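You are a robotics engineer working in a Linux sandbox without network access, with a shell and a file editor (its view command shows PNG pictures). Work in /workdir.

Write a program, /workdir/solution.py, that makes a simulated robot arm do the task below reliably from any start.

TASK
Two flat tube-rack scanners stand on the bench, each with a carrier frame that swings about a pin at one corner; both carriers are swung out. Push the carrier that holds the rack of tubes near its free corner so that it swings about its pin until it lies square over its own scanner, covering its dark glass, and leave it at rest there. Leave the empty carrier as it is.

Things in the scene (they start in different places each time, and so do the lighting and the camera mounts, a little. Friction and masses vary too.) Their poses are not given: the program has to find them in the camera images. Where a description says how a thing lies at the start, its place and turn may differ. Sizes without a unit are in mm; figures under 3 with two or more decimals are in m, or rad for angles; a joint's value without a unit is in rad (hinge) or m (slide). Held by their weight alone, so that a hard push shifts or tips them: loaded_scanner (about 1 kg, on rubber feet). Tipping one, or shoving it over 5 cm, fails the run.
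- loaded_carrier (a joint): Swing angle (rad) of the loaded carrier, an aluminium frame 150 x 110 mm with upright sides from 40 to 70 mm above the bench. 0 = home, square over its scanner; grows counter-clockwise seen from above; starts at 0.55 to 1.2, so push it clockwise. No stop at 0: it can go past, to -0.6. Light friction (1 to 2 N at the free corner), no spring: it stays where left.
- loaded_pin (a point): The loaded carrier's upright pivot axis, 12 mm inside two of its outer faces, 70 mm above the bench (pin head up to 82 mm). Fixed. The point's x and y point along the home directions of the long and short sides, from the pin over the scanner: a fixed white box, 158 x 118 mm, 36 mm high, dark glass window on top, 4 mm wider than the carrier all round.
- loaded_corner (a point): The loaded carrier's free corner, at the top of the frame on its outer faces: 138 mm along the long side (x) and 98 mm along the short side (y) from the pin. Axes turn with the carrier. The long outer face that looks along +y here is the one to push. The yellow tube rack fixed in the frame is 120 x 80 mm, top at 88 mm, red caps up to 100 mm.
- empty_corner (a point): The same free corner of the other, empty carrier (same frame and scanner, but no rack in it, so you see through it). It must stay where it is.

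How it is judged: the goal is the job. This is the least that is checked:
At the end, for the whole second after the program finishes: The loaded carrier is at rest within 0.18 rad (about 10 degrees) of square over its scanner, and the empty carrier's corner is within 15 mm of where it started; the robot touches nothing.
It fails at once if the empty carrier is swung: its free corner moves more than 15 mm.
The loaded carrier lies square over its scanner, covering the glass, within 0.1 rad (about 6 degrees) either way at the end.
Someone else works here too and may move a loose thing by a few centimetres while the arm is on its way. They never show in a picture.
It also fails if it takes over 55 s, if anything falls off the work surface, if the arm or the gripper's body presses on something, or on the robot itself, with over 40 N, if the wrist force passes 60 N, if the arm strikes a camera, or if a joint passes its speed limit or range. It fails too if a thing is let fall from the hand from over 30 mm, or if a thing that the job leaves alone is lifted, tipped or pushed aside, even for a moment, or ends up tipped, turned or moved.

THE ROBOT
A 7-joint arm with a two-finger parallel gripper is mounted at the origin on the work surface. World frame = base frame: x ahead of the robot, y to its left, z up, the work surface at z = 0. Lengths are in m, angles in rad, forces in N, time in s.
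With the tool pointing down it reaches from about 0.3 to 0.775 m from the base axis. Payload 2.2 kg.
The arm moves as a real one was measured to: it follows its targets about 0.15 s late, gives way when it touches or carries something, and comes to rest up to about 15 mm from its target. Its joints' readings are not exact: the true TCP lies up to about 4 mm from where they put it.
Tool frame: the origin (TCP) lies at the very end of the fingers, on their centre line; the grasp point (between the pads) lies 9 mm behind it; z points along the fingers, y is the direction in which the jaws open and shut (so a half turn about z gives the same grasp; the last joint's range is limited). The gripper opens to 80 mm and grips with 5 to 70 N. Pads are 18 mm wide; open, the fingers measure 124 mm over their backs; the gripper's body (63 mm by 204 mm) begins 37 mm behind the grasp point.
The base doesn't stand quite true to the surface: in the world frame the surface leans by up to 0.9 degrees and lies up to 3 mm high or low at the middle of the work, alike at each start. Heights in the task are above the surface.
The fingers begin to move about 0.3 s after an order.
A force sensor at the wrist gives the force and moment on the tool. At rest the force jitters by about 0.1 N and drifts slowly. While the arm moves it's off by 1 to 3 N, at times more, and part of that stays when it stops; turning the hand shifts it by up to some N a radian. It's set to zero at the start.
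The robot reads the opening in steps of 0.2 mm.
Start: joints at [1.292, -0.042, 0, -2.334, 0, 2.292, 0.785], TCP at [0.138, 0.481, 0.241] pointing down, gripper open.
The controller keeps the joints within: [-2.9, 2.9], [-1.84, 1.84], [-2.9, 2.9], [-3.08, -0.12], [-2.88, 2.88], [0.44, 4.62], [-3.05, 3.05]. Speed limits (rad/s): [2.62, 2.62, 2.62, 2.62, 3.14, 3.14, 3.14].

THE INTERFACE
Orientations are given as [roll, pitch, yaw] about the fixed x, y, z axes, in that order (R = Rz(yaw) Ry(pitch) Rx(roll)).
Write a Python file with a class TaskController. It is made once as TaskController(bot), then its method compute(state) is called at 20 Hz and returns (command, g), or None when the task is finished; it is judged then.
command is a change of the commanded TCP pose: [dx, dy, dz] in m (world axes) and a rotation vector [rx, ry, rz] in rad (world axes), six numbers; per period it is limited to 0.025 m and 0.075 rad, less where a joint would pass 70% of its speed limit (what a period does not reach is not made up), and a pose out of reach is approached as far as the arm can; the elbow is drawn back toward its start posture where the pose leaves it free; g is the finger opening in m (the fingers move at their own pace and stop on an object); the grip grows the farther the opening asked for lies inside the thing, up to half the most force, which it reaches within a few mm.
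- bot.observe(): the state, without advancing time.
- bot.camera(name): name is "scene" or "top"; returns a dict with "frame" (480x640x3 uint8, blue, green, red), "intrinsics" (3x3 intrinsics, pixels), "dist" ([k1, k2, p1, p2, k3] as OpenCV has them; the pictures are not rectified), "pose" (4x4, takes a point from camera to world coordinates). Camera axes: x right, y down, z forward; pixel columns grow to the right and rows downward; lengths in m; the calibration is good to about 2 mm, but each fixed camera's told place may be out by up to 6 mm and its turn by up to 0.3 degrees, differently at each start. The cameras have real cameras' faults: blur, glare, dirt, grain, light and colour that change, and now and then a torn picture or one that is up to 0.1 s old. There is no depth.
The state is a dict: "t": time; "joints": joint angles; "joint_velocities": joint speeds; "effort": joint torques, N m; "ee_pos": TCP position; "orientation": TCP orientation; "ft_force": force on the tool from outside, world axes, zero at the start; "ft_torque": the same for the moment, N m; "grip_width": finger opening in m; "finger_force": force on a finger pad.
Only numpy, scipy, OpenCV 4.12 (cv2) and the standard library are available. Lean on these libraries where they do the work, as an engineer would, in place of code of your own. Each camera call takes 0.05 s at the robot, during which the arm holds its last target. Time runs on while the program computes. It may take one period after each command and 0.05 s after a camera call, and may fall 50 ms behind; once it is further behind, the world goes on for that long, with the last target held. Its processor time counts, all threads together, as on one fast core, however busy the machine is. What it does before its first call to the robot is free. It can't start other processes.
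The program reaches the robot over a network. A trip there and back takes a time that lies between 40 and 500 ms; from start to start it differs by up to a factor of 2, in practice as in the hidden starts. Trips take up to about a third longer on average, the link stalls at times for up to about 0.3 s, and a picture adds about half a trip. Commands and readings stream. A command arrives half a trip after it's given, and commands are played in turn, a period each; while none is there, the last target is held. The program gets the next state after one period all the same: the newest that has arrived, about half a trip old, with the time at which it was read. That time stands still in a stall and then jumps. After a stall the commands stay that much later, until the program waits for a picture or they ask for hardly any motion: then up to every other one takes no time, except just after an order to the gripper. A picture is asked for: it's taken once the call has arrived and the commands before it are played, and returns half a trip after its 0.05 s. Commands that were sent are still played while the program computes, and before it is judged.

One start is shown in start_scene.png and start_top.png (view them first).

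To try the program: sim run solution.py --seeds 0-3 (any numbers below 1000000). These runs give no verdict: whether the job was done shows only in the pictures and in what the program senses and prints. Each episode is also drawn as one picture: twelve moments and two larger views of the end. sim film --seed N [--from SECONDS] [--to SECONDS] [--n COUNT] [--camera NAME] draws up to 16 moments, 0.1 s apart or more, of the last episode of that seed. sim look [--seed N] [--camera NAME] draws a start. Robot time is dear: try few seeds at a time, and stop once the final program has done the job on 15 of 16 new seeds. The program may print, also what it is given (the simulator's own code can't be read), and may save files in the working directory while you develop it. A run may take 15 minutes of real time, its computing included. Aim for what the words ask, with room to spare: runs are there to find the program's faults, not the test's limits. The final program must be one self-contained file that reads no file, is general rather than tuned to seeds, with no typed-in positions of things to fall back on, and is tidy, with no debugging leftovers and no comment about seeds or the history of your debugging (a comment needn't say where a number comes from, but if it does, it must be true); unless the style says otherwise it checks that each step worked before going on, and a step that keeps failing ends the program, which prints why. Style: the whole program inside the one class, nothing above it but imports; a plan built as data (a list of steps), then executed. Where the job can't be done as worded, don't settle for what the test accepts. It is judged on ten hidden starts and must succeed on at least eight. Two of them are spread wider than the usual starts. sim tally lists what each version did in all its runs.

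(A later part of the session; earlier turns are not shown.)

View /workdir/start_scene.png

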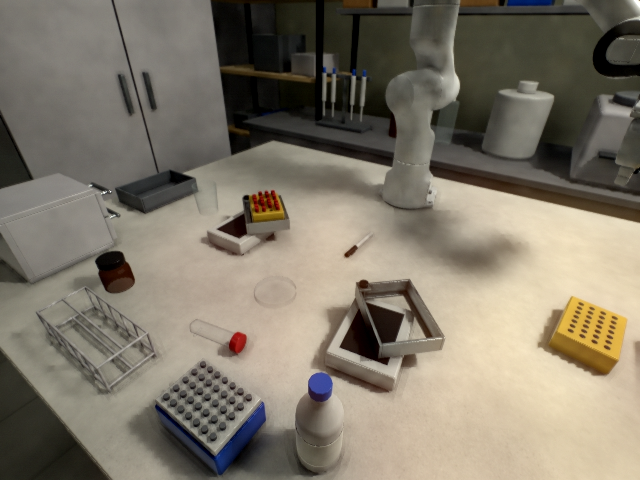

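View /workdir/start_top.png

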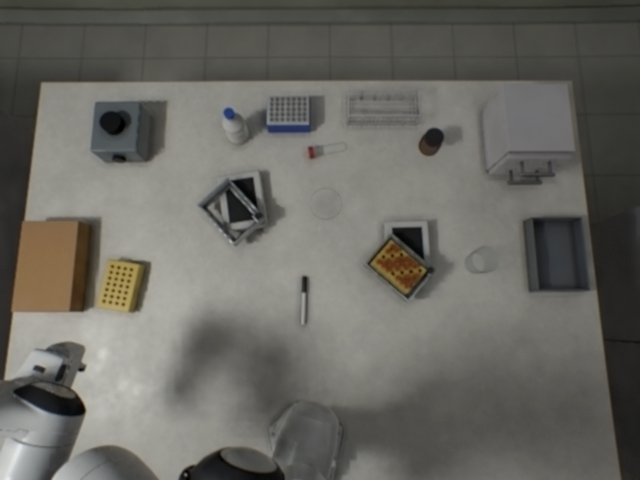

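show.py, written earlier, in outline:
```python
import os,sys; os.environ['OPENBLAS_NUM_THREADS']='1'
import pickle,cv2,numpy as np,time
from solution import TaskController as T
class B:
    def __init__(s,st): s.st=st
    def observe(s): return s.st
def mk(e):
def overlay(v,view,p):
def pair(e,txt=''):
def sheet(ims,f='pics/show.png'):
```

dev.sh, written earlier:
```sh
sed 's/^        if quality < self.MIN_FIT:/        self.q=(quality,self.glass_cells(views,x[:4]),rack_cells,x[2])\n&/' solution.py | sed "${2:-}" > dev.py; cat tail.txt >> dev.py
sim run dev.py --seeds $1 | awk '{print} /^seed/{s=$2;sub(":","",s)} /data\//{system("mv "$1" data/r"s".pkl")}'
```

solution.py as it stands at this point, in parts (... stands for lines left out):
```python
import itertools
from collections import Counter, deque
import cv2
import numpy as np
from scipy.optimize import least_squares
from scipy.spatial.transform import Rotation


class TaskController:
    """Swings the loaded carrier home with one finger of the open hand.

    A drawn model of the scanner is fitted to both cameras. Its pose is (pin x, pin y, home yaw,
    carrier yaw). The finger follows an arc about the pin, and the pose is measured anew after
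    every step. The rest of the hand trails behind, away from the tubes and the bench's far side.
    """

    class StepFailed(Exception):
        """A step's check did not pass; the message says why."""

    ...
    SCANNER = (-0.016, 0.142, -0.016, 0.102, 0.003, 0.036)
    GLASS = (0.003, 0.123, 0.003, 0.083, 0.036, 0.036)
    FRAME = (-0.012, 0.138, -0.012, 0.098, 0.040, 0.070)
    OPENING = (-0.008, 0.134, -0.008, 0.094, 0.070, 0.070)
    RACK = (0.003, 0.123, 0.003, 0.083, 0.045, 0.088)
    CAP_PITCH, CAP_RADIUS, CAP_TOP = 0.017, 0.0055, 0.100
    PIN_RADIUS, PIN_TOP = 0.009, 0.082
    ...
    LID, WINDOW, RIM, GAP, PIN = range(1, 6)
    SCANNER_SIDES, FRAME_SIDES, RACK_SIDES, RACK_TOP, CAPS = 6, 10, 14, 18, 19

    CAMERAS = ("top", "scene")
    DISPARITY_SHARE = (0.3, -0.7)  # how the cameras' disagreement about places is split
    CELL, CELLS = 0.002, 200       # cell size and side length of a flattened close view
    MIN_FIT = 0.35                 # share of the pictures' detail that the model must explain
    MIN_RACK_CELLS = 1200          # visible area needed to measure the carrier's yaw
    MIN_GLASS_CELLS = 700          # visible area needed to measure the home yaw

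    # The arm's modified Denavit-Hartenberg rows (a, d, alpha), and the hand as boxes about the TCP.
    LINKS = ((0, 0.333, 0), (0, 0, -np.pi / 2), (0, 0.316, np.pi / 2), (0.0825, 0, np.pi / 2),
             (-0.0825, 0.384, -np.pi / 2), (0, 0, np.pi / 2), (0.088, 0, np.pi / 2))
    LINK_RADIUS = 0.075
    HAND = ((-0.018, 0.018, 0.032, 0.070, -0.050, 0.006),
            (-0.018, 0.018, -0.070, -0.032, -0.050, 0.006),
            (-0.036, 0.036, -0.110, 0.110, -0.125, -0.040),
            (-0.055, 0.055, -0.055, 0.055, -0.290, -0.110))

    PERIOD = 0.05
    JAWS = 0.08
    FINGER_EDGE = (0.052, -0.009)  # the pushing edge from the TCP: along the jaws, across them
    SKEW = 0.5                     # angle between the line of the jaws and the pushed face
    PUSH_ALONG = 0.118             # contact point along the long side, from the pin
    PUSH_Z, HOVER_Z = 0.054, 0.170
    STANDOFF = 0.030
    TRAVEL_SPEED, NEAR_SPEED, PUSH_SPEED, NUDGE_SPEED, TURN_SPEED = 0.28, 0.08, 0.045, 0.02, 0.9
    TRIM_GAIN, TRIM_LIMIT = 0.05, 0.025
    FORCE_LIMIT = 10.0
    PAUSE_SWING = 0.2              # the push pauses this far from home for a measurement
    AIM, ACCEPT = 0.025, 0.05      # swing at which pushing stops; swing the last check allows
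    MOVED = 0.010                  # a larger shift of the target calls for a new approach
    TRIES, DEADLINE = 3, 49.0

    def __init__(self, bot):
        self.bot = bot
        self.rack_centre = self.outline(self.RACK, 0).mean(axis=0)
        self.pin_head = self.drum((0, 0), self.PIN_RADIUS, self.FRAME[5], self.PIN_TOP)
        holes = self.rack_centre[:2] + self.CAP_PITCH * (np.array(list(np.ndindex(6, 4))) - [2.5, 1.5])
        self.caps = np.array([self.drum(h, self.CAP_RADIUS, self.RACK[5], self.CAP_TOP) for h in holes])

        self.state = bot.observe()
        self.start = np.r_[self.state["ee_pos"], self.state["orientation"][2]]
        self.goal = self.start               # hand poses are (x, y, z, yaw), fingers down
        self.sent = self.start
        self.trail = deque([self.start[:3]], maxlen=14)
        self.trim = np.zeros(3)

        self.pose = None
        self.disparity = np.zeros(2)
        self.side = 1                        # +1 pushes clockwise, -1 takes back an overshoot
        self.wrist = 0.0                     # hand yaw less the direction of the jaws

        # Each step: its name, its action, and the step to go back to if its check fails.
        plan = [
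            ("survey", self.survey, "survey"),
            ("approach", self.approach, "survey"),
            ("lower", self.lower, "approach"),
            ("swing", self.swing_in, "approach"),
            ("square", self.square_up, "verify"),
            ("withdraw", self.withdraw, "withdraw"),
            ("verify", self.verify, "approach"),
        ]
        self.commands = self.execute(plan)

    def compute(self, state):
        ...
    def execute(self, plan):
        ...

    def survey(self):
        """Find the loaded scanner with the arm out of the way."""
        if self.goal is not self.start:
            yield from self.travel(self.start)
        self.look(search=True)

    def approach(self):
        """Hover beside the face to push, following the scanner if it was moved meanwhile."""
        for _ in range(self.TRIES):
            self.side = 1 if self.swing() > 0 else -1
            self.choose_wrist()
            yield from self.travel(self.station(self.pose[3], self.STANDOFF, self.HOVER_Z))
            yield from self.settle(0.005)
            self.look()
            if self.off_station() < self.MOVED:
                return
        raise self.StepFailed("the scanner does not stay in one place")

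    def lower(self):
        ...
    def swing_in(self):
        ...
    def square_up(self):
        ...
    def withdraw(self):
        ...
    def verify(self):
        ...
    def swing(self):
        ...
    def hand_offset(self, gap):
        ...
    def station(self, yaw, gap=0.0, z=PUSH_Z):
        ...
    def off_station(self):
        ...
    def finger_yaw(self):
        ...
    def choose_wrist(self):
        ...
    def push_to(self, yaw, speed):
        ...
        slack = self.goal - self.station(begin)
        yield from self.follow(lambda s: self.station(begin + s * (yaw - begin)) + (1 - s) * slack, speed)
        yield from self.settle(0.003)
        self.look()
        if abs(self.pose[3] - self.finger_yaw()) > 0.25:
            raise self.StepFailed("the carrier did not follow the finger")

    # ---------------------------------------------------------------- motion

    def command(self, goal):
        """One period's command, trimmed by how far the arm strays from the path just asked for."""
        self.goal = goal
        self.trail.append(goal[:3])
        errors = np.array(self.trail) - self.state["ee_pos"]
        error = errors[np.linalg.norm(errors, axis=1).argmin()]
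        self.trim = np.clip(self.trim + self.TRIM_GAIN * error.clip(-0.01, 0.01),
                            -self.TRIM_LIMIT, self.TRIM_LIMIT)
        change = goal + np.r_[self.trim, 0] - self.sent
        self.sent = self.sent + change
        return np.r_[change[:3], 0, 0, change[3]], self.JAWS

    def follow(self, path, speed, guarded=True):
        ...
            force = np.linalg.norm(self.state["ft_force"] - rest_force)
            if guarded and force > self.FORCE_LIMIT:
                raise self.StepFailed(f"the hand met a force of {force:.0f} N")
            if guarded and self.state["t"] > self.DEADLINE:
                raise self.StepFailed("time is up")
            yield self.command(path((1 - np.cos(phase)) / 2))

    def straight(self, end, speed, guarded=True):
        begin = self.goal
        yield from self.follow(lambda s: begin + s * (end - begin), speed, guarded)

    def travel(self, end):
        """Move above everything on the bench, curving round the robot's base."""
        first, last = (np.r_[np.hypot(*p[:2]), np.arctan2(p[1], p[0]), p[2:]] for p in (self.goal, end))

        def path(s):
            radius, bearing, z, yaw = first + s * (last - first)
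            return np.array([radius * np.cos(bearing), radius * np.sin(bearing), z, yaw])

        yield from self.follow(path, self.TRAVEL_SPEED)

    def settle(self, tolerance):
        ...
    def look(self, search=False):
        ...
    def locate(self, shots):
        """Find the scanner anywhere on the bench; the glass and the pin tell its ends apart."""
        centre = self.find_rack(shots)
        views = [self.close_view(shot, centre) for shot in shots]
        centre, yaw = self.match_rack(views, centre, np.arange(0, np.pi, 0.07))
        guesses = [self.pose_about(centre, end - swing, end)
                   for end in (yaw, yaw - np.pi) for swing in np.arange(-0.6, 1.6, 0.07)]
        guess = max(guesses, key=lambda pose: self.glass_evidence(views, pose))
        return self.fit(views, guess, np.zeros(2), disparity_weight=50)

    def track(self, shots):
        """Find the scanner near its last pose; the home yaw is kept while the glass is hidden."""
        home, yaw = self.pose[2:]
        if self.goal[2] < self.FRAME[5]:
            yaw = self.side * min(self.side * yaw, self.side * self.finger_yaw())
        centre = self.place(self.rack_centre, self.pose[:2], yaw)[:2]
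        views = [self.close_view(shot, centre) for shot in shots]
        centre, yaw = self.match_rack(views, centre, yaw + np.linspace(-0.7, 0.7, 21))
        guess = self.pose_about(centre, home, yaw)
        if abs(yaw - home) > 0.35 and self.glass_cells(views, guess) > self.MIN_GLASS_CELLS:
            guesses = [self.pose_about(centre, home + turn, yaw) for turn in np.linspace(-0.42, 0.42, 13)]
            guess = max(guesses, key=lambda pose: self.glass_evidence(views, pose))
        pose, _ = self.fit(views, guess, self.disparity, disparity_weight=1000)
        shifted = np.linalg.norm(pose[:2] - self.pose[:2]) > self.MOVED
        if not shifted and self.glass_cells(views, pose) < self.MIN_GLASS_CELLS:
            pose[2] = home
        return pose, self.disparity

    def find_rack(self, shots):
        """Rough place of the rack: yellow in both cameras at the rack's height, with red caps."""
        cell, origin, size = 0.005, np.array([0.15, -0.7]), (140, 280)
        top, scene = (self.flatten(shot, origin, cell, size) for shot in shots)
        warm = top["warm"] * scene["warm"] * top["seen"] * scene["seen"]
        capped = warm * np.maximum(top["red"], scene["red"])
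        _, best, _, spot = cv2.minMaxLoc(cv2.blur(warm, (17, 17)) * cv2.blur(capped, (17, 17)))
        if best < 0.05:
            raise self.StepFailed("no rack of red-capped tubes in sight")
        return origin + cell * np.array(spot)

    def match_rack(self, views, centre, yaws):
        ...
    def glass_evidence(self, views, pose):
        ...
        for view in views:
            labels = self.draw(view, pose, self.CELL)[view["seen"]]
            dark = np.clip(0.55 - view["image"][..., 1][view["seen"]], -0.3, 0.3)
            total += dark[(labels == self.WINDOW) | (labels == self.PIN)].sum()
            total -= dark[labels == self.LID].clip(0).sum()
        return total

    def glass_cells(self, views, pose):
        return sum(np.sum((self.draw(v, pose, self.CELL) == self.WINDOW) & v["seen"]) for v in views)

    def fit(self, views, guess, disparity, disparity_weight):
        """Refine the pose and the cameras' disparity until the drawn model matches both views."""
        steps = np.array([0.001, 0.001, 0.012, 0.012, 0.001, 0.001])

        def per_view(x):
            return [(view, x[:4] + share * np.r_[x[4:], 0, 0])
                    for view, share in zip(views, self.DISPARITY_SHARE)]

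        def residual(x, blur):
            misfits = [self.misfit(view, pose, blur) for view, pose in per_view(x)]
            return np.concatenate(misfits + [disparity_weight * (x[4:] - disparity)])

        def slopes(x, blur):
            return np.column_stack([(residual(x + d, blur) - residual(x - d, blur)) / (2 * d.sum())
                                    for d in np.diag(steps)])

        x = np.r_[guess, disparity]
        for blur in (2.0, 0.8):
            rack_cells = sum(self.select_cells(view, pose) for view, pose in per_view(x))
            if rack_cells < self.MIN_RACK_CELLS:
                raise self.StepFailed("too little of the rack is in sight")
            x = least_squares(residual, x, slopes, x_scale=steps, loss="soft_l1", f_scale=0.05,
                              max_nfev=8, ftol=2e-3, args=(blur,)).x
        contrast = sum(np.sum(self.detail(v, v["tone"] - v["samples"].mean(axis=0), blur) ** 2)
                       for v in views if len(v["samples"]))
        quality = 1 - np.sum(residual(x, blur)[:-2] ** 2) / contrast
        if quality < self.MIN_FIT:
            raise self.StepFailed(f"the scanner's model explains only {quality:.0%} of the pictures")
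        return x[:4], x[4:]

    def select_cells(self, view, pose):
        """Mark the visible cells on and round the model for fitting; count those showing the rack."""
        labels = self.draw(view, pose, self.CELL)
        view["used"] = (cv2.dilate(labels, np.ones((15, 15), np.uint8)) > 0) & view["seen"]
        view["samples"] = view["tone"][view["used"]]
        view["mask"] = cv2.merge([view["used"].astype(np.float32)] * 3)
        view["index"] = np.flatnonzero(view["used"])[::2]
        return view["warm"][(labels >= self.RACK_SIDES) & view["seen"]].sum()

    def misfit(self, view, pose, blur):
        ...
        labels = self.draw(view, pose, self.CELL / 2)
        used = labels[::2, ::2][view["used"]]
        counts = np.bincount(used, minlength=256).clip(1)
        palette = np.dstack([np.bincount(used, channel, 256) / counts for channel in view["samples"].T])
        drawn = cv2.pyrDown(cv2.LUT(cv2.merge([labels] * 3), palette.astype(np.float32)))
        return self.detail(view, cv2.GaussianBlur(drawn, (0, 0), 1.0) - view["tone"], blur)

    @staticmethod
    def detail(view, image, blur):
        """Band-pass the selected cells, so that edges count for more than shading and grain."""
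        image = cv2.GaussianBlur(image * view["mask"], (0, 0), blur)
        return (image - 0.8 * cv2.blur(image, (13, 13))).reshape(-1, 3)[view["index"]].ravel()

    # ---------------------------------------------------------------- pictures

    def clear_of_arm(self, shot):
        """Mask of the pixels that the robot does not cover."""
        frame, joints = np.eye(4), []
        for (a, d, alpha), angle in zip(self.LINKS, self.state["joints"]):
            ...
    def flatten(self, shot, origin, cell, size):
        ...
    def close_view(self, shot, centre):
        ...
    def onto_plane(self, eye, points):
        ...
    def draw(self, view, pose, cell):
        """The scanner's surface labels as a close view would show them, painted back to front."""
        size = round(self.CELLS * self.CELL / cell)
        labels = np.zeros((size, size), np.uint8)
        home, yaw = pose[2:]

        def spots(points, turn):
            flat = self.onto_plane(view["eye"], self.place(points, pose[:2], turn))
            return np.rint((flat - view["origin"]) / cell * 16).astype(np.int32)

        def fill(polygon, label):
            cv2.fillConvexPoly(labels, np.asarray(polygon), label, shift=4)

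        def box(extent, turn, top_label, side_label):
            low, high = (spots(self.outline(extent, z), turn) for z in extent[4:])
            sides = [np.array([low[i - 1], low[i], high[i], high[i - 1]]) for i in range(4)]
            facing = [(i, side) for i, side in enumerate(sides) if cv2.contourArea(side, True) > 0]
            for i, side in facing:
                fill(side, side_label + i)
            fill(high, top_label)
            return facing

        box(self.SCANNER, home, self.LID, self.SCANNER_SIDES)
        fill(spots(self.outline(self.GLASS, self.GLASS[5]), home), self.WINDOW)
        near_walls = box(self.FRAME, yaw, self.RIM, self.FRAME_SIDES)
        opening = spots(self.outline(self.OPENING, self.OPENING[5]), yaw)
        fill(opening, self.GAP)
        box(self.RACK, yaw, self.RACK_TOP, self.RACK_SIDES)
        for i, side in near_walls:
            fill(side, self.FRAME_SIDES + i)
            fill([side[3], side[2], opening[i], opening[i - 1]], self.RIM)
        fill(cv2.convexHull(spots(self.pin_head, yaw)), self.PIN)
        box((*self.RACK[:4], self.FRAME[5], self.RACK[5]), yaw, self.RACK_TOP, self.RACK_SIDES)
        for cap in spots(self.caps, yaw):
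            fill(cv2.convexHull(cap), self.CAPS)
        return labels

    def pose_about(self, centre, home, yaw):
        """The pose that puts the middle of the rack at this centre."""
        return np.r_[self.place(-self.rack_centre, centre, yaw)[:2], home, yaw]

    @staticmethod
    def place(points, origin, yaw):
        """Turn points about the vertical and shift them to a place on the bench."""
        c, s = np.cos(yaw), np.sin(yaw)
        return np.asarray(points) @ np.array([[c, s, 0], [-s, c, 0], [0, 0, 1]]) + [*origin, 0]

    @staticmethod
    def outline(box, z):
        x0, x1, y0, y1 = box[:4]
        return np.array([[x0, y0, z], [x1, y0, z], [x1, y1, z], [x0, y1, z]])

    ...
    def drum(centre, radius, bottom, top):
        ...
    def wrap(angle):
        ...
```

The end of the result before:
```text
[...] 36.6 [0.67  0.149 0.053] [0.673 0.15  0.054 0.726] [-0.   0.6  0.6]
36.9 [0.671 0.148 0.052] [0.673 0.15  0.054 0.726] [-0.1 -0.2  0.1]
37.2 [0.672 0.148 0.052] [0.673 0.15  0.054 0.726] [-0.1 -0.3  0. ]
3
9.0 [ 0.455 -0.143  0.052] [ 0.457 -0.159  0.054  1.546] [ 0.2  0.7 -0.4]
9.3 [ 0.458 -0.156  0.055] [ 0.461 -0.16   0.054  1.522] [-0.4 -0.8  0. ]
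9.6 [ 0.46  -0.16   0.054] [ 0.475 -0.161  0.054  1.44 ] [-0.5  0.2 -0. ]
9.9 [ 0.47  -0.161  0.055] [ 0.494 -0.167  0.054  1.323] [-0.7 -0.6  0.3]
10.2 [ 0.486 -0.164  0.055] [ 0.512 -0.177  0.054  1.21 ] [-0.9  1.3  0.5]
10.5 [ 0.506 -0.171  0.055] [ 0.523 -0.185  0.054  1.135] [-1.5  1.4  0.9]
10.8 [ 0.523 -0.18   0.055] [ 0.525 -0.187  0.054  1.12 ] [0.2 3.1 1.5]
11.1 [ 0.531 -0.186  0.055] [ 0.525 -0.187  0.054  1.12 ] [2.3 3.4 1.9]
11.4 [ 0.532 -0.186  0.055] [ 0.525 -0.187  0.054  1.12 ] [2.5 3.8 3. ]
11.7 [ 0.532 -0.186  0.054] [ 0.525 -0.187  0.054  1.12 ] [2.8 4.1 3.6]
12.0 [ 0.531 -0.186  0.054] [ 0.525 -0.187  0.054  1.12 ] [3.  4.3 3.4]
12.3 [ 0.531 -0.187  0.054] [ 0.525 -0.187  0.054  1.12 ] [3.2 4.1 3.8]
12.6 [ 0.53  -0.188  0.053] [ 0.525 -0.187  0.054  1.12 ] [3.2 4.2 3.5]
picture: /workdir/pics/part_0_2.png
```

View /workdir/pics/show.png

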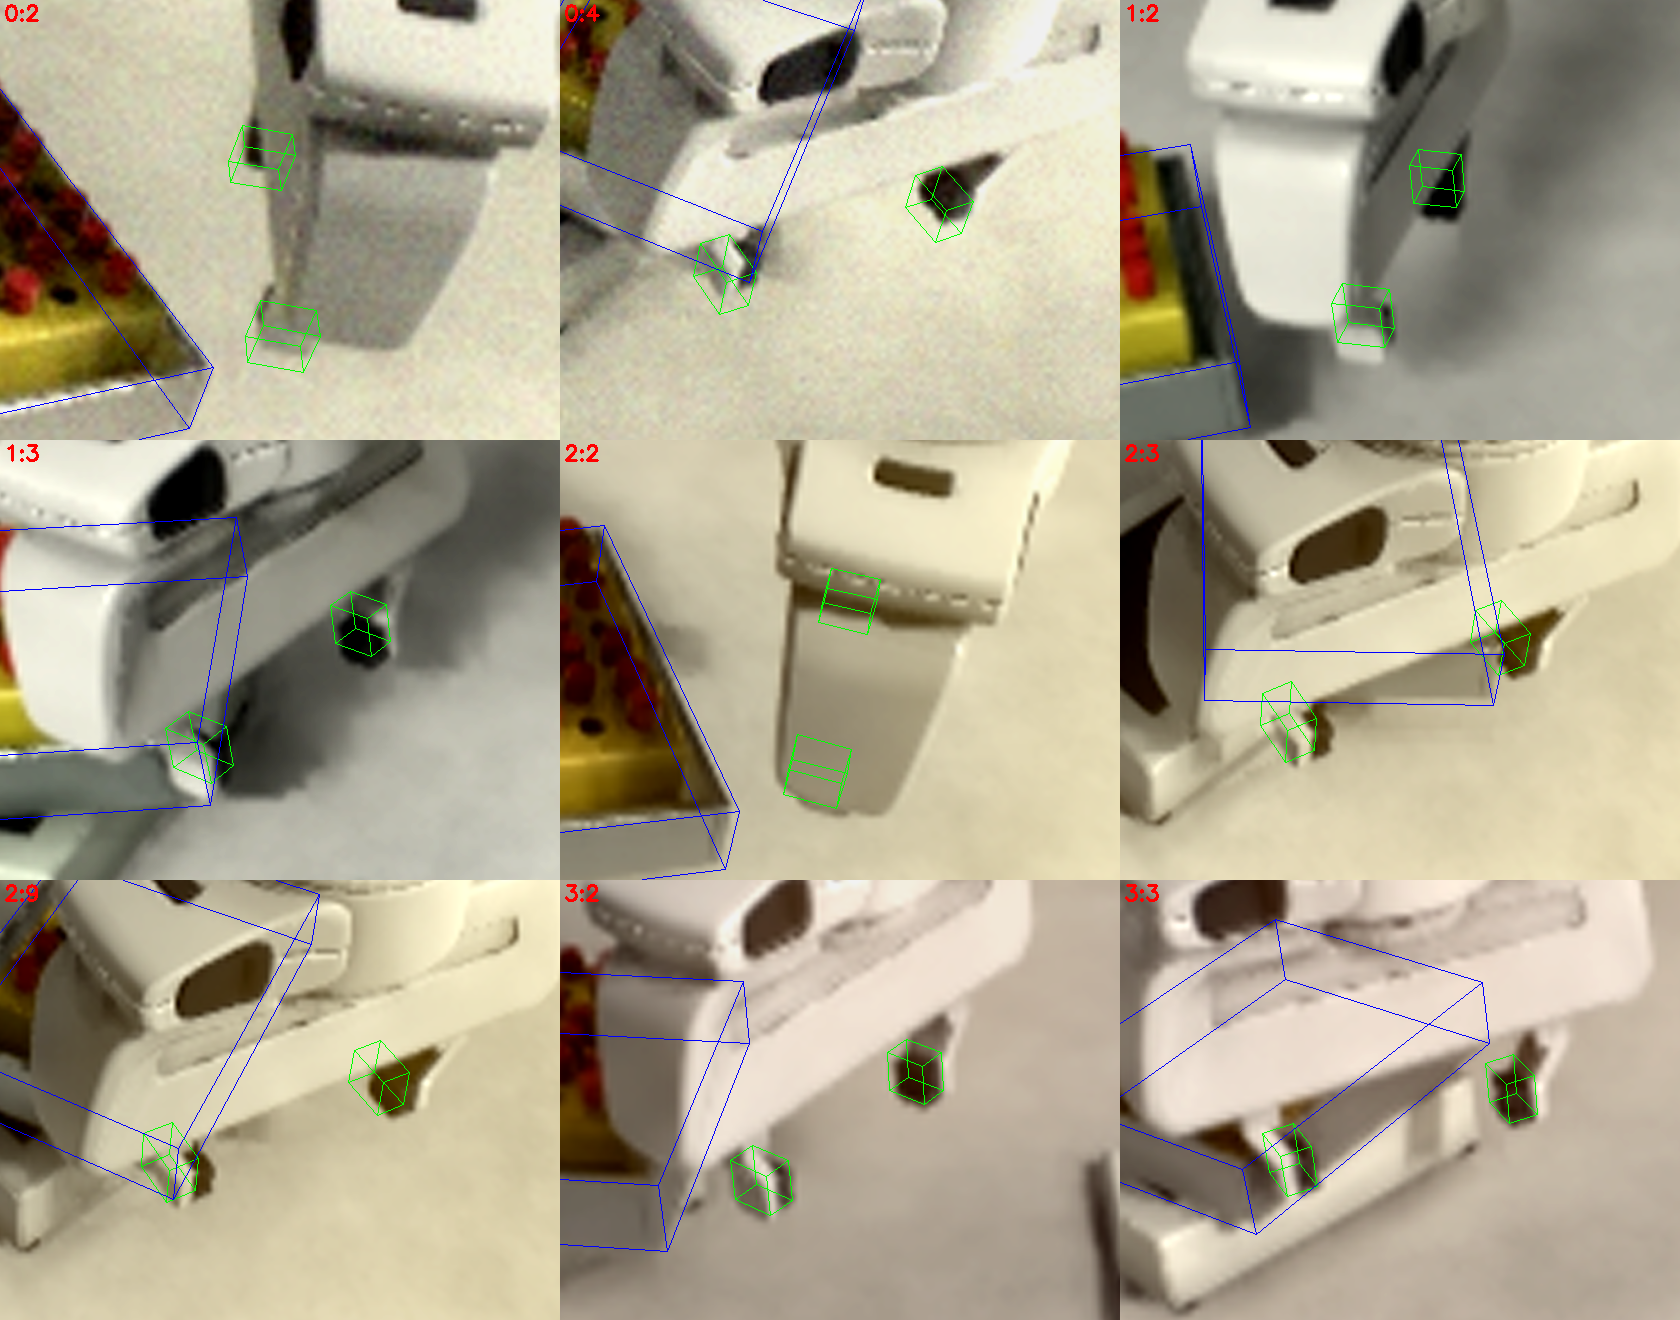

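```bash
cd /workdir; python3 - <<'E'
s=open('solution.py').read()
def between(a,b,new):
    global s
    i=s.index(a); j=s.index(b,i); s=s[:i]+new+s[j:]
def rep(a,b):
    global s
    assert s.count(a)==1,a
    s=s.replace(a,b)
between('    carrier yaw). The finger','    """\n\n    class','''    carrier yaw). The finger follows an arc about the pin, the rest of the hand trailing behind.
    The first push stops short of home; measuring its result cancels the errors of the cameras'
    and the arm's calibration for the second.
''')
between('    SKEW = 0.5','    def __init__','''    SKEW = 0.3                     # angle between the line of the jaws and the pushed face
    PUSH_ALONG = 0.100             # first contact along the long side, from the pin
    SLIDE = 0.012                  # drift to the corner per radian: a drift the other way would jam
    PUSH_Z, HOVER_Z, VIEW_Z = 0.052, 0.160, 0.190
    RUN_UP, STANDOFF = 0.16, 0.018  # the hand comes down this far back on the arc, and out from it
    VIEW_TURN = 0.5                # how far back on the arc the hand goes to clear the view
    TRAVEL_SPEED, NEAR_SPEED, PUSH_SPEED, TURN_SPEED = 0.28, 0.08, 0.04, 0.9
    CREEP_RATE, CREEP_SPAN, REACTION = 0.04, 0.04, 0.35
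    TRIM_GAIN, TRIM_LIMIT = 0.05, 0.025
    FORCE_LIMIT = 10.0
    PAUSE_SWING = 0.2              # the first push aims this far short of home
    ACCEPT = 0.05                  # the swing that the last check allows
    MOVED = 0.010                  # a larger shift means that the scanner was moved
    TRIES, DEADLINE = 3, 49.0

''')
between("\n        # Each step: its name","        self.commands =",'''        self.touch = None                    # where the finger's edge stopped in the last push
        self.lag = {1: 0.0, -1: 0.0}         # seen carrier yaw less the one the finger implies

        # Each step: its name, its action, and the step to go back to if its check fails.
        plan = [
            ("survey", self.survey, "survey"),
            ("approach", self.approach, "survey"),
            ("lower", self.lower_and_recheck, "approach"),
            ("swing in", lambda: self.push(self.PAUSE_SWING), "approach"),
            ("measure", lambda: self.measure(2.5 * self.PAUSE_SWING), "approach"),
            ("return", self.hover, "measure"),
            ("lower again", self.lower, "measure"),
            ("square up", lambda: self.push(0.0), "measure"),
            ("verify", lambda: self.measure(self.ACCEPT), "return"),
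        ]
''')
between("    def approach(self):","    # ---------------------------------------------------------------- motion",'''    def hover(self):
        """Go above the start of the push."""
        self.side = 1 if self.swing() > 0 else -1
        self.choose_wrist()
        yield from self.travel(self.entry(self.HOVER_Z))
        yield from self.settle(0.006)

    def approach(self):
        """Hover, following the scanner if it was moved meanwhile."""
        for _ in range(self.TRIES):
            yield from self.hover()
            self.look()
            if self.off_entry() < self.MOVED:
                return
        raise self.StepFailed("the scanner does not stay in one place")

    def lower(self):
        yield from self.straight(self.entry(self.PUSH_Z), self.NEAR_SPEED)
        yield from self.settle(0.005)

    def lower_and_recheck(self):
        yield from self.lower()
        self.look()
        if self.off_entry() > self.MOVED:
            raise self.StepFailed("the carrier moved while the hand came down")

    def push(self, swing_left):
        """Follow the arc about the pin, creeping at the end until the finger is at its mark."""
        begin = self.pose[3] + self.side * self.RUN_UP
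        mark = self.pose[2] + self.side * swing_left - self.lag[self.side]
        sweep = max(self.side * (begin - mark) - self.CREEP_SPAN, 0)

        def arc(turned):
            return self.station(begin - self.side * turned, slide=self.SLIDE * turned)

        yield from self.straight(arc(0), self.PUSH_SPEED)
        rest_force = np.array(self.state["ft_force"])
        yield from self.follow(lambda s: arc(s * sweep), self.PUSH_SPEED)
        for creep in np.arange(0, 5 * self.CREEP_SPAN, self.CREEP_RATE * self.PERIOD):
            if self.side * (self.touching_yaw(self.finger()) - mark) < self.CREEP_RATE * self.REACTION:
                break
            self.guard(rest_force)
            yield self.command(arc(sweep + creep), trimming=False)
        else:
            raise self.StepFailed("the finger did not get to the end of its arc")
        for _ in range(10):
            yield self.command(self.goal, trimming=False)
        self.touch = self.finger()
        self.pose[3] = mark + self.lag[self.side]

    def measure(self, allowed_swing):
        """Clear the view, learn how the carrier followed the finger, and check its swing."""
        touch, self.touch = self.touch, None
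        yield from self.withdraw()
        yield from self.travel(self.station(self.pose[3] + self.side * self.VIEW_TURN, self.STANDOFF, self.VIEW_Z))
        yield from self.settle(0.012)
        try:
            self.look()
        except self.StepFailed:
            yield from self.travel(self.start)
            yield from self.settle(0.012)
            self.look()
        if touch is not None:
            lag = self.pose[3] - self.touching_yaw(touch)
            if abs(lag) < self.PAUSE_SWING:
                self.lag[self.side] = lag
        if abs(self.swing()) > allowed_swing:
            raise self.StepFailed(f"the carrier lies {self.swing():+.3f} rad from square")

    def withdraw(self):
        """If the hand is low, back away from the face and lift it."""
        if self.goal[2] < self.PUSH_Z + 0.001:
            yaw = self.goal[3] - self.wrist + self.side * self.SKEW
            away = self.station(yaw, self.STANDOFF) - self.station(yaw)
            yield from self.straight(self.goal + away, self.PUSH_SPEED, guarded=False)
        if self.goal[2] < self.HOVER_Z - 0.001:
            lifted = np.r_[self.goal[:2], self.HOVER_Z, self.goal[3]]
            yield from self.straight(lifted, 1.5 * self.NEAR_SPEED, guarded=False)

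    # ---------------------------------------------------------------- pushing geometry

    def swing(self):
        return self.pose[3] - self.pose[2]

    def face(self):
        return self.FRAME[3] if self.side > 0 else self.FRAME[2]

    def edge(self):
        return np.array([self.FINGER_EDGE[0], self.side * self.FINGER_EDGE[1], 0])

    def station(self, yaw, gap=0.0, z=PUSH_Z, slide=0.0):
        """The hand's pose with the finger a gap away from the face of a carrier at this yaw."""
        contact = (self.PUSH_ALONG + slide, self.face() + self.side * gap)
        tcp = self.place(self.place(-self.edge(), contact, -self.side * self.SKEW), self.pose[:2], yaw)
        return np.r_[tcp[:2], z, yaw - self.side * self.SKEW + self.wrist]

    def entry(self, z):
        return self.station(self.pose[3] + self.side * self.RUN_UP, self.STANDOFF, z)

    def off_entry(self):
        return np.linalg.norm(self.entry(0)[:2] - self.goal[:2])

    def finger(self):
        """Where the finger's pushing edge is, by the joints' readings."""
        return self.place(self.edge(), self.state["ee_pos"][:2], self.state["orientation"][2] - self.wrist)[:2]

    def touching_yaw(self, point):
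        """The carrier yaw at which the pushed face passes through a point."""
        x, y = point - self.pose[:2]
        yaw = np.arctan2(y, x) - np.arcsin(np.clip(self.face() / np.hypot(x, y), -1, 1))
        return self.pose[2] + self.wrap(yaw - self.pose[2])

    def choose_wrist(self):
        """Turn the hand by half turns if the push would bring the last joint near its limits."""
        x, y, _, yaw = self.station(self.pose[2:].mean())
        last_joint = np.arctan2(y, x) - yaw + np.pi / 4
        if abs(last_joint) + abs(self.swing()) / 2 > 2.4:
            self.wrist += np.pi * round(last_joint / np.pi)

''')
rep("self.wrist = 0.0                     #","self.wrist = np.pi / 2               #")
between("    def command(self, goal):","    def straight(",'''    def command(self, goal, trimming=True):
        """One period's command, trimmed by how far the arm strays from the path just asked for."""
        self.goal = goal
        self.trail.append(goal[:3])
        if trimming:
            errors = np.array(self.trail) - self.state["ee_pos"]
            error = errors[np.linalg.norm(errors, axis=1).argmin()].clip(-0.01, 0.01)
            self.trim = np.clip(self.trim + self.TRIM_GAIN * error, -self.TRIM_LIMIT, self.TRIM_LIMIT)
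        change = goal + np.r_[self.trim, 0] - self.sent
        self.sent = self.sent + change
        return np.r_[change[:3], 0, 0, change[3]], self.JAWS

    def guard(self, rest_force):
        force = np.linalg.norm(self.state["ft_force"] - rest_force)
        if force > self.FORCE_LIMIT:
            raise self.StepFailed(f"the hand met a force of {force:.0f} N")
        if self.state["t"] > self.DEADLINE:
            raise self.StepFailed("time is up")

    def follow(self, path, speed, guarded=True):
        """Run smoothly along path(0..1) at a mean speed, watching the force and the clock."""
        strides = np.diff([path(s) for s in np.linspace(0, 1, 11)], axis=0)
        duration = max(np.linalg.norm(strides[:, :3], axis=1).sum() / speed,
                       np.abs(strides[:, 3]).sum() / self.TURN_SPEED, 0.6)
        rest_force = np.array(self.state["ft_force"])
        for phase in np.linspace(0, np.pi, int(duration / self.PERIOD) + 1)[1:]:
            if guarded:
                self.guard(rest_force)
            yield self.command(path((1 - np.cos(phase)) / 2))

''')
rep('''        return self.fit(views, guess, np.zeros(2), disparity_weight=50)''','''        return self.best_fit(views, [guess], np.zeros(2), disparity_weight=50)''')
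between("        home, yaw = self.pose[2:]\n        if self.goal","        shifted =",'''        home, expected = self.pose[2:]
        centre = self.place(self.rack_centre, self.pose[:2], expected)[:2]
        views = [self.close_view(shot, centre) for shot in shots]
        centre, yaw = self.match_rack(views, centre, expected + np.linspace(-1.05, 1.05, 31))
        guesses = [self.pose_about(centre, home, yaw)]
        if abs(yaw - expected) > 0.1:  # the whole scanner may have turned, or the match may be off
            guesses += [self.pose_about(centre, home + yaw - expected, yaw), self.pose]
        pose, _ = self.best_fit(views, guesses, self.disparity, disparity_weight=1000)
''')
rep('''    def fit(self, views''','''    def best_fit(self, views, guesses, disparity, disparity_weight):
        fits = [self.fit(views, guess, disparity, disparity_weight) for guess in guesses]
        quality, x = max(fits, key=lambda fit: fit[0])
        if quality < self.MIN_FIT:
            raise self.StepFailed(f"the scanner is hidden or unlike its model (fit {quality:.0%})")
        return x[:4], x[4:]

    def fit(self, views''')
rep('''                raise self.StepFailed("too little of the rack is in sight")''','''                return 0.0, x''')
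between("        quality = 1 - np.sum","\n    def select_cells","        return 1 - np.sum(residual(x, blur)[:-2] ** 2) / contrast, x\n")
rep('''"""Refine the pose and the cameras' disparity until the drawn model matches both views."""''','''"""Refine the pose and the cameras' disparity; return the share of detail explained, and both."""''')
rep("MIN_RACK_CELLS = 1200","MIN_RACK_CELLS = 1800")
open('solution.py','w').write(s)
t=open('tail.txt').read()
t=t.replace("'fy %.3f'%(s.finger_yaw()-r[0][3]) if s.pose is not None else ''","'lag %.3f'%s.lag[s.side]")
open('tail.txt','w').write(t)
t=open('dev.sh').read().replace(",rack_cells,",",sum(self.select_cells(v,x[:4]) for v in views),")
open('dev.sh','w').write(t)
E
bash dev.sh 0-3
```

```text
seed 0: ran (30.93 s, 2.41 s of it while the program computed)
  peaks (forces smoothed over 0.04 s; joint_speed as a share of its limit): {'wrist_N': 2.32, 'joint_speed': 0.66}
  printed:
    0.6 [ 0.484  0.115 -0.327  0.853] sw 1.180 q 0.53 glass 3244 rack 5404 rawhome -0.327 lag 0.000 trim [0. 0. 0.] err [0. 0. 0.]
    3.6 [ 0.484  0.115 -0.325  0.853] sw 1.179 q 0.57 glass 3226 rack 5307 rawhome -0.325 lag 0.000 trim [-0.001  0.002 -0.001] err [-0.003  0.001  0.   ]
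    6.6 [ 0.484  0.115 -0.326  0.857] sw 1.183 q 0.54 glass 3223 rack 4796 rawhome -0.326 lag 0.000 trim [ 0.004  0.003 -0.001] err [0.001 0.001 0.   ]
    17.0 [ 0.489  0.114 -0.326 -0.105] sw 0.221 q 0.40 glass 482 rack 5190 rawhome -0.510 lag 0.000 trim [-0.004 -0.008  0.001] err [-0.005 -0.004 -0.   ]
    29.0 [ 0.483  0.113 -0.326 -0.311] sw 0.015 q 0.43 glass 0 rack 5001 rawhome -0.366 lag 0.017 trim [-0.006 -0.008  0.002] err [-0.003 -0.005 -0.002]
    Done: the carrier lies +0.015 rad from square.
    data/1799216307824625260.pkl
seed 1: ran (27.7 s, 2.22 s of it while the program computed)
  peaks (forces smoothed over 0.04 s; joint_speed as a share of its limit): {'wrist_N': 2.39, 'joint_speed': 0.49}
  printed:
    0.5 [ 0.584 -0.295  0.301  0.861] sw 0.560 q 0.63 glass 864 rack 5523 rawhome 0.301 lag 0.000 trim [0. 0. 0.] err [ 0. -0.  0.]
    5.0 [ 0.585 -0.299  0.301  0.87 ] sw 0.569 q 0.62 glass 517 rack 2778 rawhome 0.310 lag 0.000 trim [ 0.007  0.004 -0.001] err [ 0.001  0.006 -0.   ]
    7.8 [ 0.586 -0.295  0.301  0.863] sw 0.562 q 0.64 glass 626 rack 2908 rawhome 0.303 lag 0.000 trim [ 0.007 -0.001 -0.001] err [ 0.002  0.001 -0.001]
    15.4 [ 0.588 -0.29   0.301  0.57 ] sw 0.269 q 0.47 glass 36 rack 3103 rawhome 0.288 lag 0.000 trim [-0.006  0.003  0.002] err [-0.003  0.004  0.001]
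    25.9 [ 0.588 -0.291  0.301  0.326] sw 0.025 q 0.59 glass 0 rack 3293 rawhome 0.293 lag 0.109 trim [-0.005  0.002  0.002] err [-0.007  0.004  0.003]
    Done: the carrier lies +0.025 rad from square.
    data/1799216306282040512.pkl
seed 2: ran (30.05 s, 2.51 s of it while the program computed)
  peaks (forces smoothed over 0.04 s; joint_speed as a share of its limit): {'wrist_N': 1.86, 'joint_speed': 0.54}
  printed:
    0.6 [ 0.557  0.059 -0.257  0.726] sw 0.983 q 0.63 glass 2695 rack 5547 rawhome -0.257 lag 0.000 trim [0. 0. 0.] err [ 0. -0. -0.]
    3.8 [ 0.557  0.059 -0.254  0.725] sw 0.979 q 0.62 glass 2686 rack 5125 rawhome -0.254 lag 0.000 trim [ 0.004  0.001 -0.002] err [-0.001 -0.    -0.001]
    6.8 [ 0.557  0.059 -0.259  0.725] sw 0.984 q 0.63 glass 2704 rack 4846 rawhome -0.259 lag 0.000 trim [ 0.006  0.003 -0.001] err [ 0.002  0.001 -0.001]
    16.5 [ 0.559  0.057 -0.259 -0.005] sw 0.255 q 0.50 glass 181 rack 5734 rawhome -0.296 lag 0.000 trim [-0.003 -0.006  0.   ] err [-0.005 -0.005  0.002]
    28.1 [ 0.556  0.056 -0.259 -0.249] sw 0.011 q 0.50 glass 1 rack 5733 rawhome -0.370 lag 0.039 trim [-0.006 -0.006  0.001] err [-0.006 -0.004 -0.   ]
    Done: the carrier lies +0.011 rad from square.
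    data/1799216307778571293.pkl
seed 3: ran (29.67 s, 2.48 s of it while the program computed)
  peaks (forces smoothed over 0.04 s; joint_speed as a share of its limit): {'wrist_N': 1.83, 'joint_speed': 0.45}
  printed:
    0.6 [ 0.455 -0.321 -0.153  0.461] sw 0.614 q 0.62 glass 886 rack 6129 rawhome -0.153 lag 0.000 trim [0. 0. 0.] err [0. 0. 0.]
    5.1 [ 0.454 -0.321 -0.153  0.455] sw 0.609 q 0.61 glass 390 rack 3364 rawhome -0.160 lag 0.000 trim [ 0.001 -0.    -0.002] err [-0.001  0.001 -0.   ]
    8.4 [ 0.455 -0.321 -0.158  0.459] sw 0.618 q 0.67 glass 892 rack 2514 rawhome -0.158 lag 0.000 trim [ 0.005 -0.002 -0.002] err [ 0.002  0.    -0.001]
    16.6 [ 0.46  -0.322 -0.158  0.064] sw 0.223 q 0.51 glass 15 rack 3629 rawhome -0.194 lag 0.000 trim [-0.005  0.002  0.002] err [-0.004  0.003  0.002]
    27.8 [ 0.461 -0.324 -0.158 -0.13 ] sw 0.029 q 0.44 glass 0 rack 3638 rawhome -0.176 lag 0.014 trim [-0.005  0.001  0.002] err [-0.004  0.002  0.002]
    Done: the carrier lies +0.029 rad from square.
    data/1799216306988117420.pkl
seed 0 drawn, picture: /workdir/pics/film_32_0.png
seed 1 drawn, picture: /workdir/pics/film_32_1.png
seed 2 drawn, picture: /workdir/pics/film_32_2.png
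seed 3 drawn, picture: /workdir/pics/film_32_3.png
4 run
```

```bash
cd /workdir; python3 show.py 0:1,3,4 1:1,3,4 2:1,3,4 3:1,3,4
```

View /workdir/pics/show.png

View /workdir/pics/film_32_2.png

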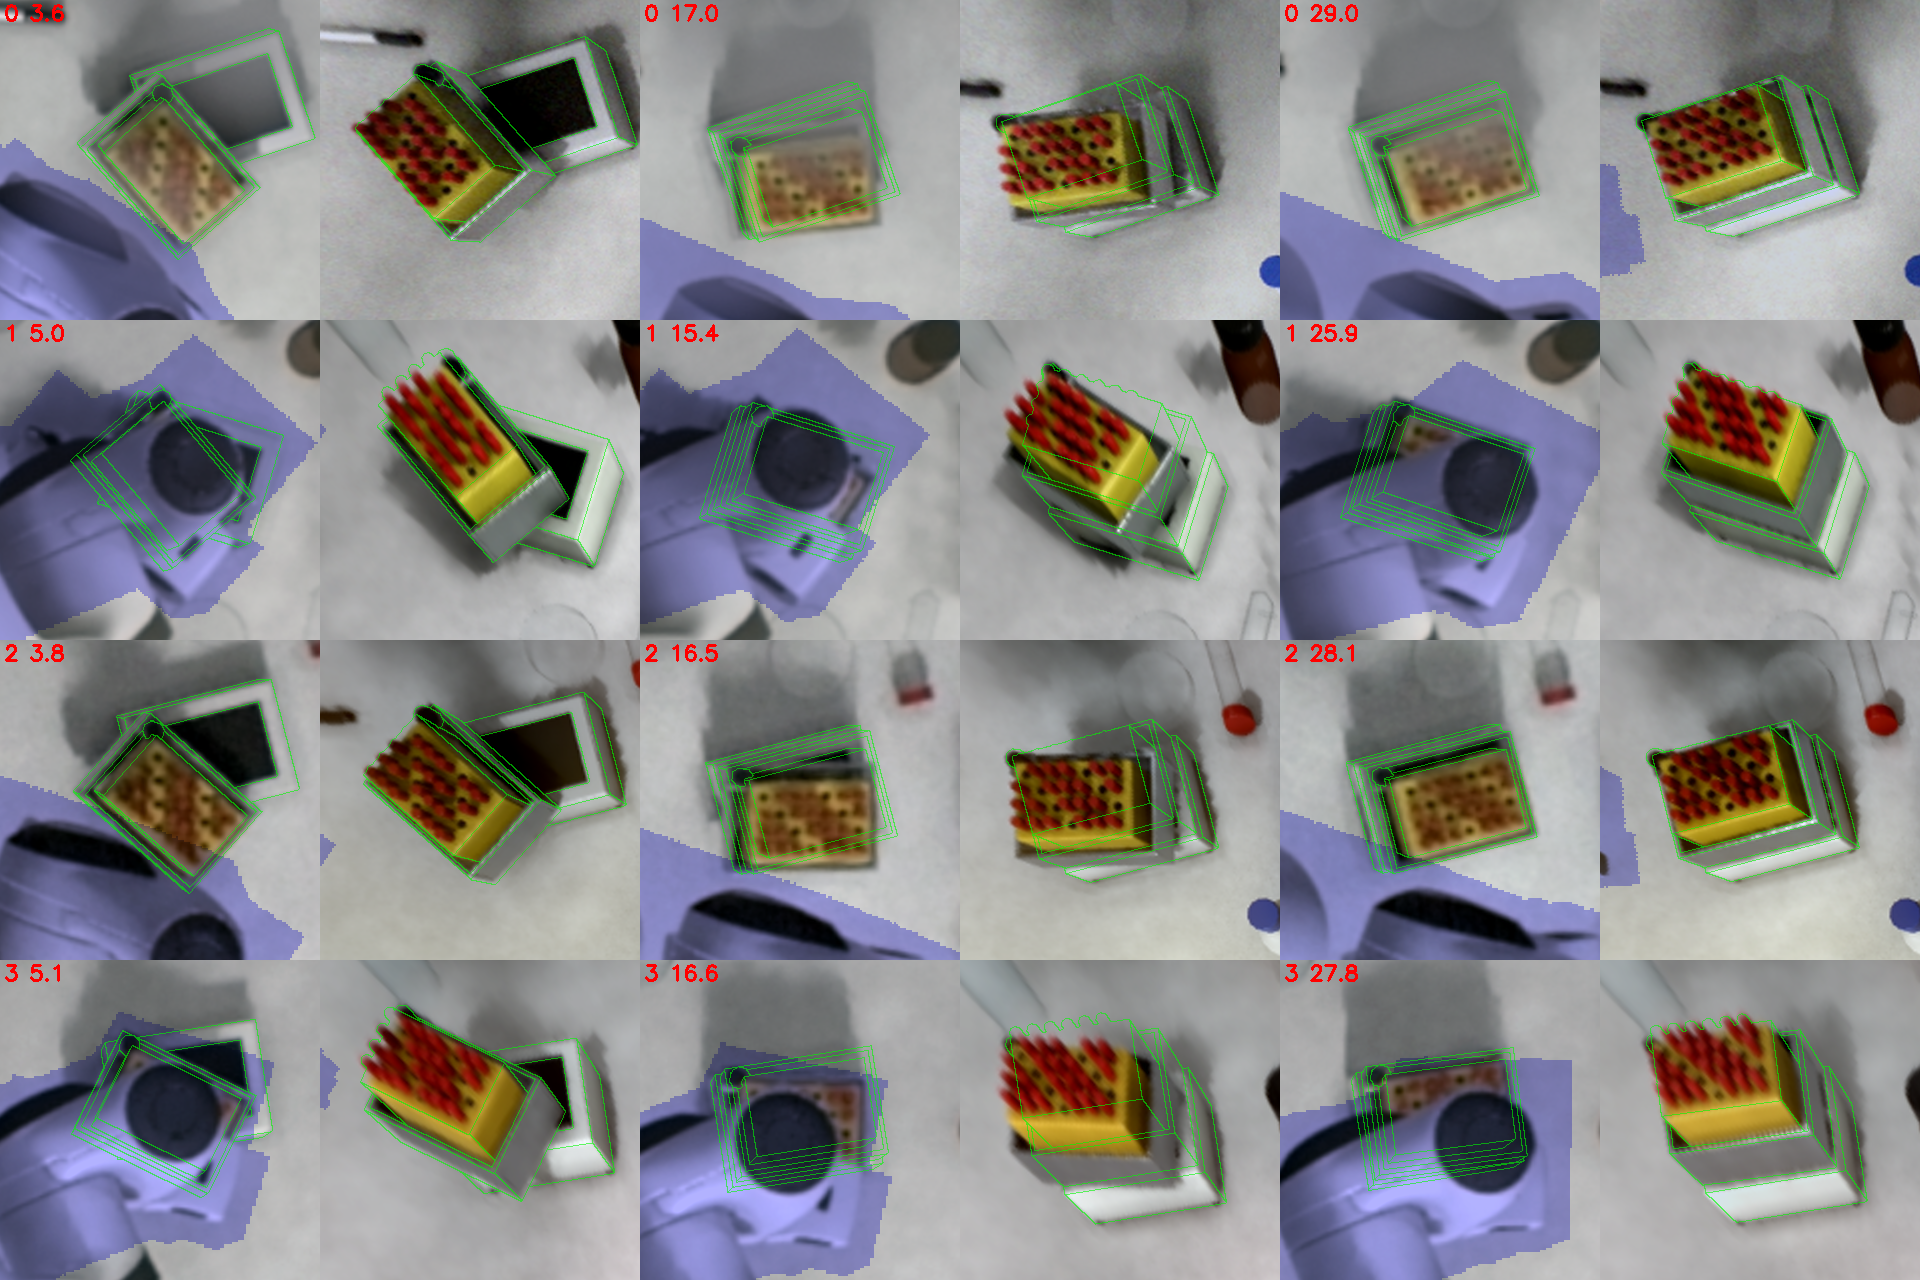

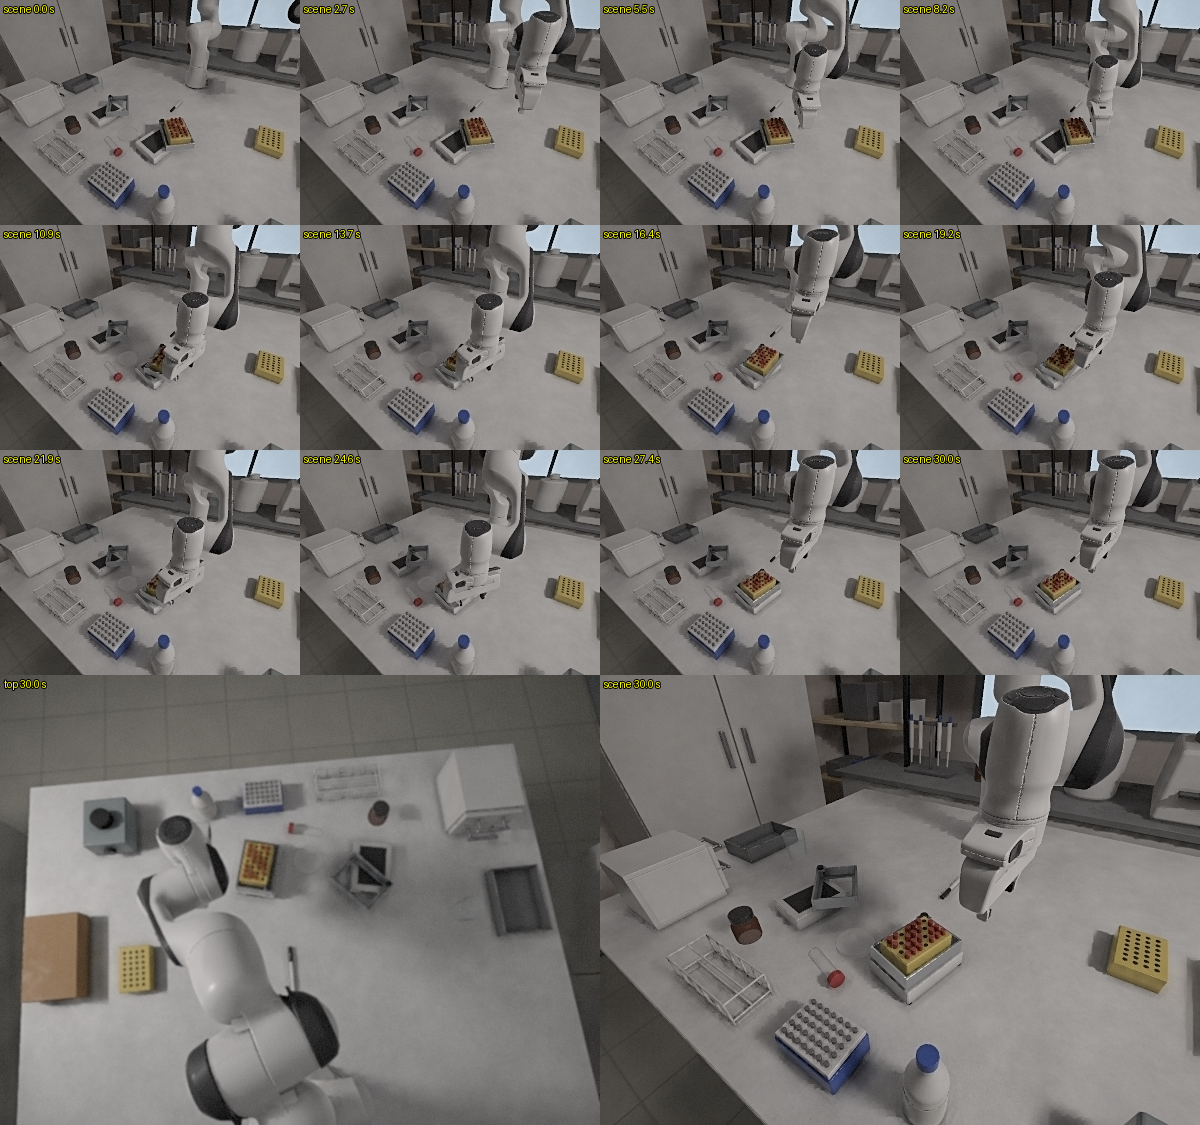

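```bash
cd /workdir; cat > ed.py <<'E'
s=open('solution.py').read()
def between(a,b,new):
    global s
    i=s.index(a); j=s.index(b,i); s=s[:i]+new+s[j:]
def rep(a,b):
    global s
    assert s.count(a)==1,a
    s=s.replace(a,b)
def save(): open('solution.py','w').write(s)
E
python3 - <<'E'
from ed import *
rep("    VIEW_TURN = 0.5                # how far back on the arc the hand goes to clear the view\n","    VIEW_TURN = 0.65               # turn about the base, from the rack, that clears both cameras\n")
rep("PUSH_Z, HOVER_Z, VIEW_Z = 0.052, 0.160, 0.190","PUSH_Z, HOVER_Z = 0.052, 0.160")
rep("0.28, 0.08, 0.04, 0.9","0.26, 0.08, 0.04, 1.0")
rep("self.travel(self.station(self.pose[3] + self.side * self.VIEW_TURN, self.STANDOFF, self.VIEW_Z))","self.travel(self.lookout())")
rep('''    def finger(self):''','''    def lookout(self):
        """A pose left of the rack, as high and as far from the base as the start pose."""
        bearing = self.bearing(self.place(self.rack_centre, self.pose[:2], self.pose[3])) + self.VIEW_TURN
        position = self.place(self.start[:3], (0, 0), bearing - self.bearing(self.start))
        return np.r_[position, self.goal[3] + bearing - self.bearing(self.goal)]

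    def finger(self):''')
rep('''        x, y, _, yaw = self.station(self.pose[2:].mean())
        last_joint = np.arctan2(y, x) - yaw + np.pi / 4
''','''        last_joint = self.last_joint(self.station(self.pose[2:].mean()))
''')
rep('''    def choose_wrist(self):''','''    def last_joint(self, hand):
        return self.bearing(hand) - hand[3] + np.pi / 4

    def choose_wrist(self):''')
rep('''                       np.abs(strides[:, 3]).sum() / self.TURN_SPEED, 0.6)''','''                       abs(self.last_joint(path(1)) - self.last_joint(path(0))) / self.TURN_SPEED, 0.6)''')
rep("np.arctan2(p[1], p[0])","self.bearing(p)")
rep('''    @staticmethod
    def wrap(''','''    @staticmethod
    def bearing(point):
        return np.arctan2(point[1], point[0])

    @staticmethod
    def wrap(''')
rep("    MIN_GLASS_CELLS = 700          # visible area needed to measure the home yaw\n","    OPEN_SWING = 0.42              # swing that bares enough glass to measure the home yaw\n")
rep("return self.best_fit(views, [guess], np.zeros(2), disparity_weight=50)","return self.best_fit(views, [guess], np.zeros(2), stiffness=(0, 0, 0, 0, 50, 50))")
between("        guesses = [self.pose_about(centre, home, yaw)]","    def find_rack",'''        matched = self.pose_about(centre, home, yaw)
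        turned = self.pose_about(centre, home + yaw - expected, yaw)
        moved = np.linalg.norm(matched[:2] - self.pose[:2]) > 2 * self.MOVED
        guesses = [matched, self.pose] + ([turned] if abs(yaw - expected) > 0.1 else [])
        if not moved and abs(yaw - home) < self.OPEN_SWING:
            return self.best_fit(views, guesses[:2], self.disparity, stiffness=(0, 0, 1e3, 0, 1e4, 1e4))
        pose, disparity = self.best_fit(views, guesses, self.disparity, stiffness=(0, 0, 0, 0, 1e4, 1e4))
        if np.linalg.norm(pose[:2] - self.pose[:2]) < self.MOVED and abs(pose[3] - home) < self.OPEN_SWING:
            pose[2] = home
        return pose, disparity

''')
between("    def glass_cells","    def best_fit","")
import ed
ed.s=ed.s.replace("disparity, disparity_weight)","disparity, stiffness)")
rep('''"""Refine the pose and the cameras' disparity; return the share of detail explained, and both."""''','''"""Refine the pose and the cameras' disparity, each value held to its guess by a stiffness.

        Returns the share of the pictures' detail that the model explains, and the six values.
        """
        prior = np.r_[guess, disparity]''')
rep("[disparity_weight * (x[4:] - disparity)]","[(x - prior) * stiffness]")
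rep("        x = np.r_[guess, disparity]\n","        x = prior\n")
rep("residual(x, blur)[:-2]","residual(x, blur)[:-len(x)]")
rep('''        for cap in spots(self.caps, yaw):
            fill(cv2.convexHull(cap), self.CAPS)''','''        for i, cap in enumerate(spots(self.caps, yaw)):
            fill(cv2.convexHull(cap), self.CAPS + i*self.OWN)''')
rep("    PERIOD = 0.05","    OWN=0\n    PERIOD = 0.05")
save()
t=open('tail.txt').read()
t=t.replace("pose=s.pose,","pose=None if s.pose is None else s.pose.copy(),").replace("e['out']=r","e['out']=(r[0].copy(),r[1])").replace("glass %d rack %d rawhome %.3f","rack %d")
open('tail.txt','w').write(t)
t=open('dev.sh').read().replace("self.glass_cells(views,x[:4]),","").replace(",x[2])",")")
open('dev.sh','w').write(t)
E
cat > conv.py <<'E'
from show import *
rng=np.random.default_rng(0)
for s,ys in {0:(-.105,-.311),1:(.57,.326),2:(-.005,-.249),3:(.064,-.13)}.items():
  lk=load(s)[1]; p0=lk[0]['out'][0]
  for k,y in zip((3,4),ys):
    e=lk[k]; v=mk(e); p=np.r_[p0[:3],y]; views=[v.close_view(sh,v.place(v.rack_centre,p[:2],y)[:2]) for sh in e['shots']]
    for own in(0,1):
      v.OWN=own; R=[]
      for i in range(6):
        q,x=v.fit(views,p+rng.normal(size=4)*[.004,.004,0,.04],e['disp'],(0,0,1e3,0,1e4,1e4)); R.append(np.r_[q,x[:4]-p])
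      print(s,k,own,np.mean(R,0),np.std(R,0))
E
python3 conv.py
```

```text
0 3 0 [ 0.36   0.006 -0.003 -0.     0.019] [0.004 0.001 0.    0.    0.006]
0 3 1 [ 0.378  0.006 -0.003 -0.     0.017] [0.005 0.001 0.    0.    0.005]
0 4 0 [ 0.384  0.002 -0.003 -0.     0.004] [0.012 0.002 0.    0.    0.009]
0 4 1 [ 0.403  0.003 -0.004 -0.     0.016] [0.004 0.    0.    0.    0.005]
1 3 0 [ 0.469  0.002  0.004 -0.     0.002] [0.    0.    0.    0.    0.004]
1 3 1 [ 0.494  0.     0.003 -0.    -0.003] [0.003 0.001 0.001 0.    0.003]
1 4 0 [ 0.58   0.004  0.005 -0.    -0.002] [0.003 0.    0.    0.    0.002]
1 4 1 [ 0.617  0.003  0.005 -0.    -0.006] [0.005 0.001 0.    0.    0.004]
2 3 0 [ 0.491  0.003 -0.002 -0.     0.001] [0.002 0.    0.    0.    0.003]
2 3 1 [ 0.496  0.003 -0.003 -0.     0.005] [0.004 0.    0.    0.    0.005]
2 4 0 [ 0.469  0.001 -0.002 -0.    -0.   ] [0.001 0.    0.    0.    0.002]
2 4 1 [ 0.466 -0.    -0.003 -0.    -0.002] [0.016 0.001 0.001 0.    0.006]
3 3 0 [ 0.511  0.005 -0.001 -0.     0.006] [0.001 0.    0.    0.    0.002]
3 3 1 [ 0.555  0.005 -0.003 -0.     0.006] [0.002 0.    0.    0.    0.002]
3 4 0 [ 0.436  0.006 -0.004 -0.     0.009] [0.002 0.    0.    0.    0.005]
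3 4 1 [ 0.52   0.004 -0.005 -0.    -0.01 ] [0.004 0.001 0.    0.    0.01 ]
```

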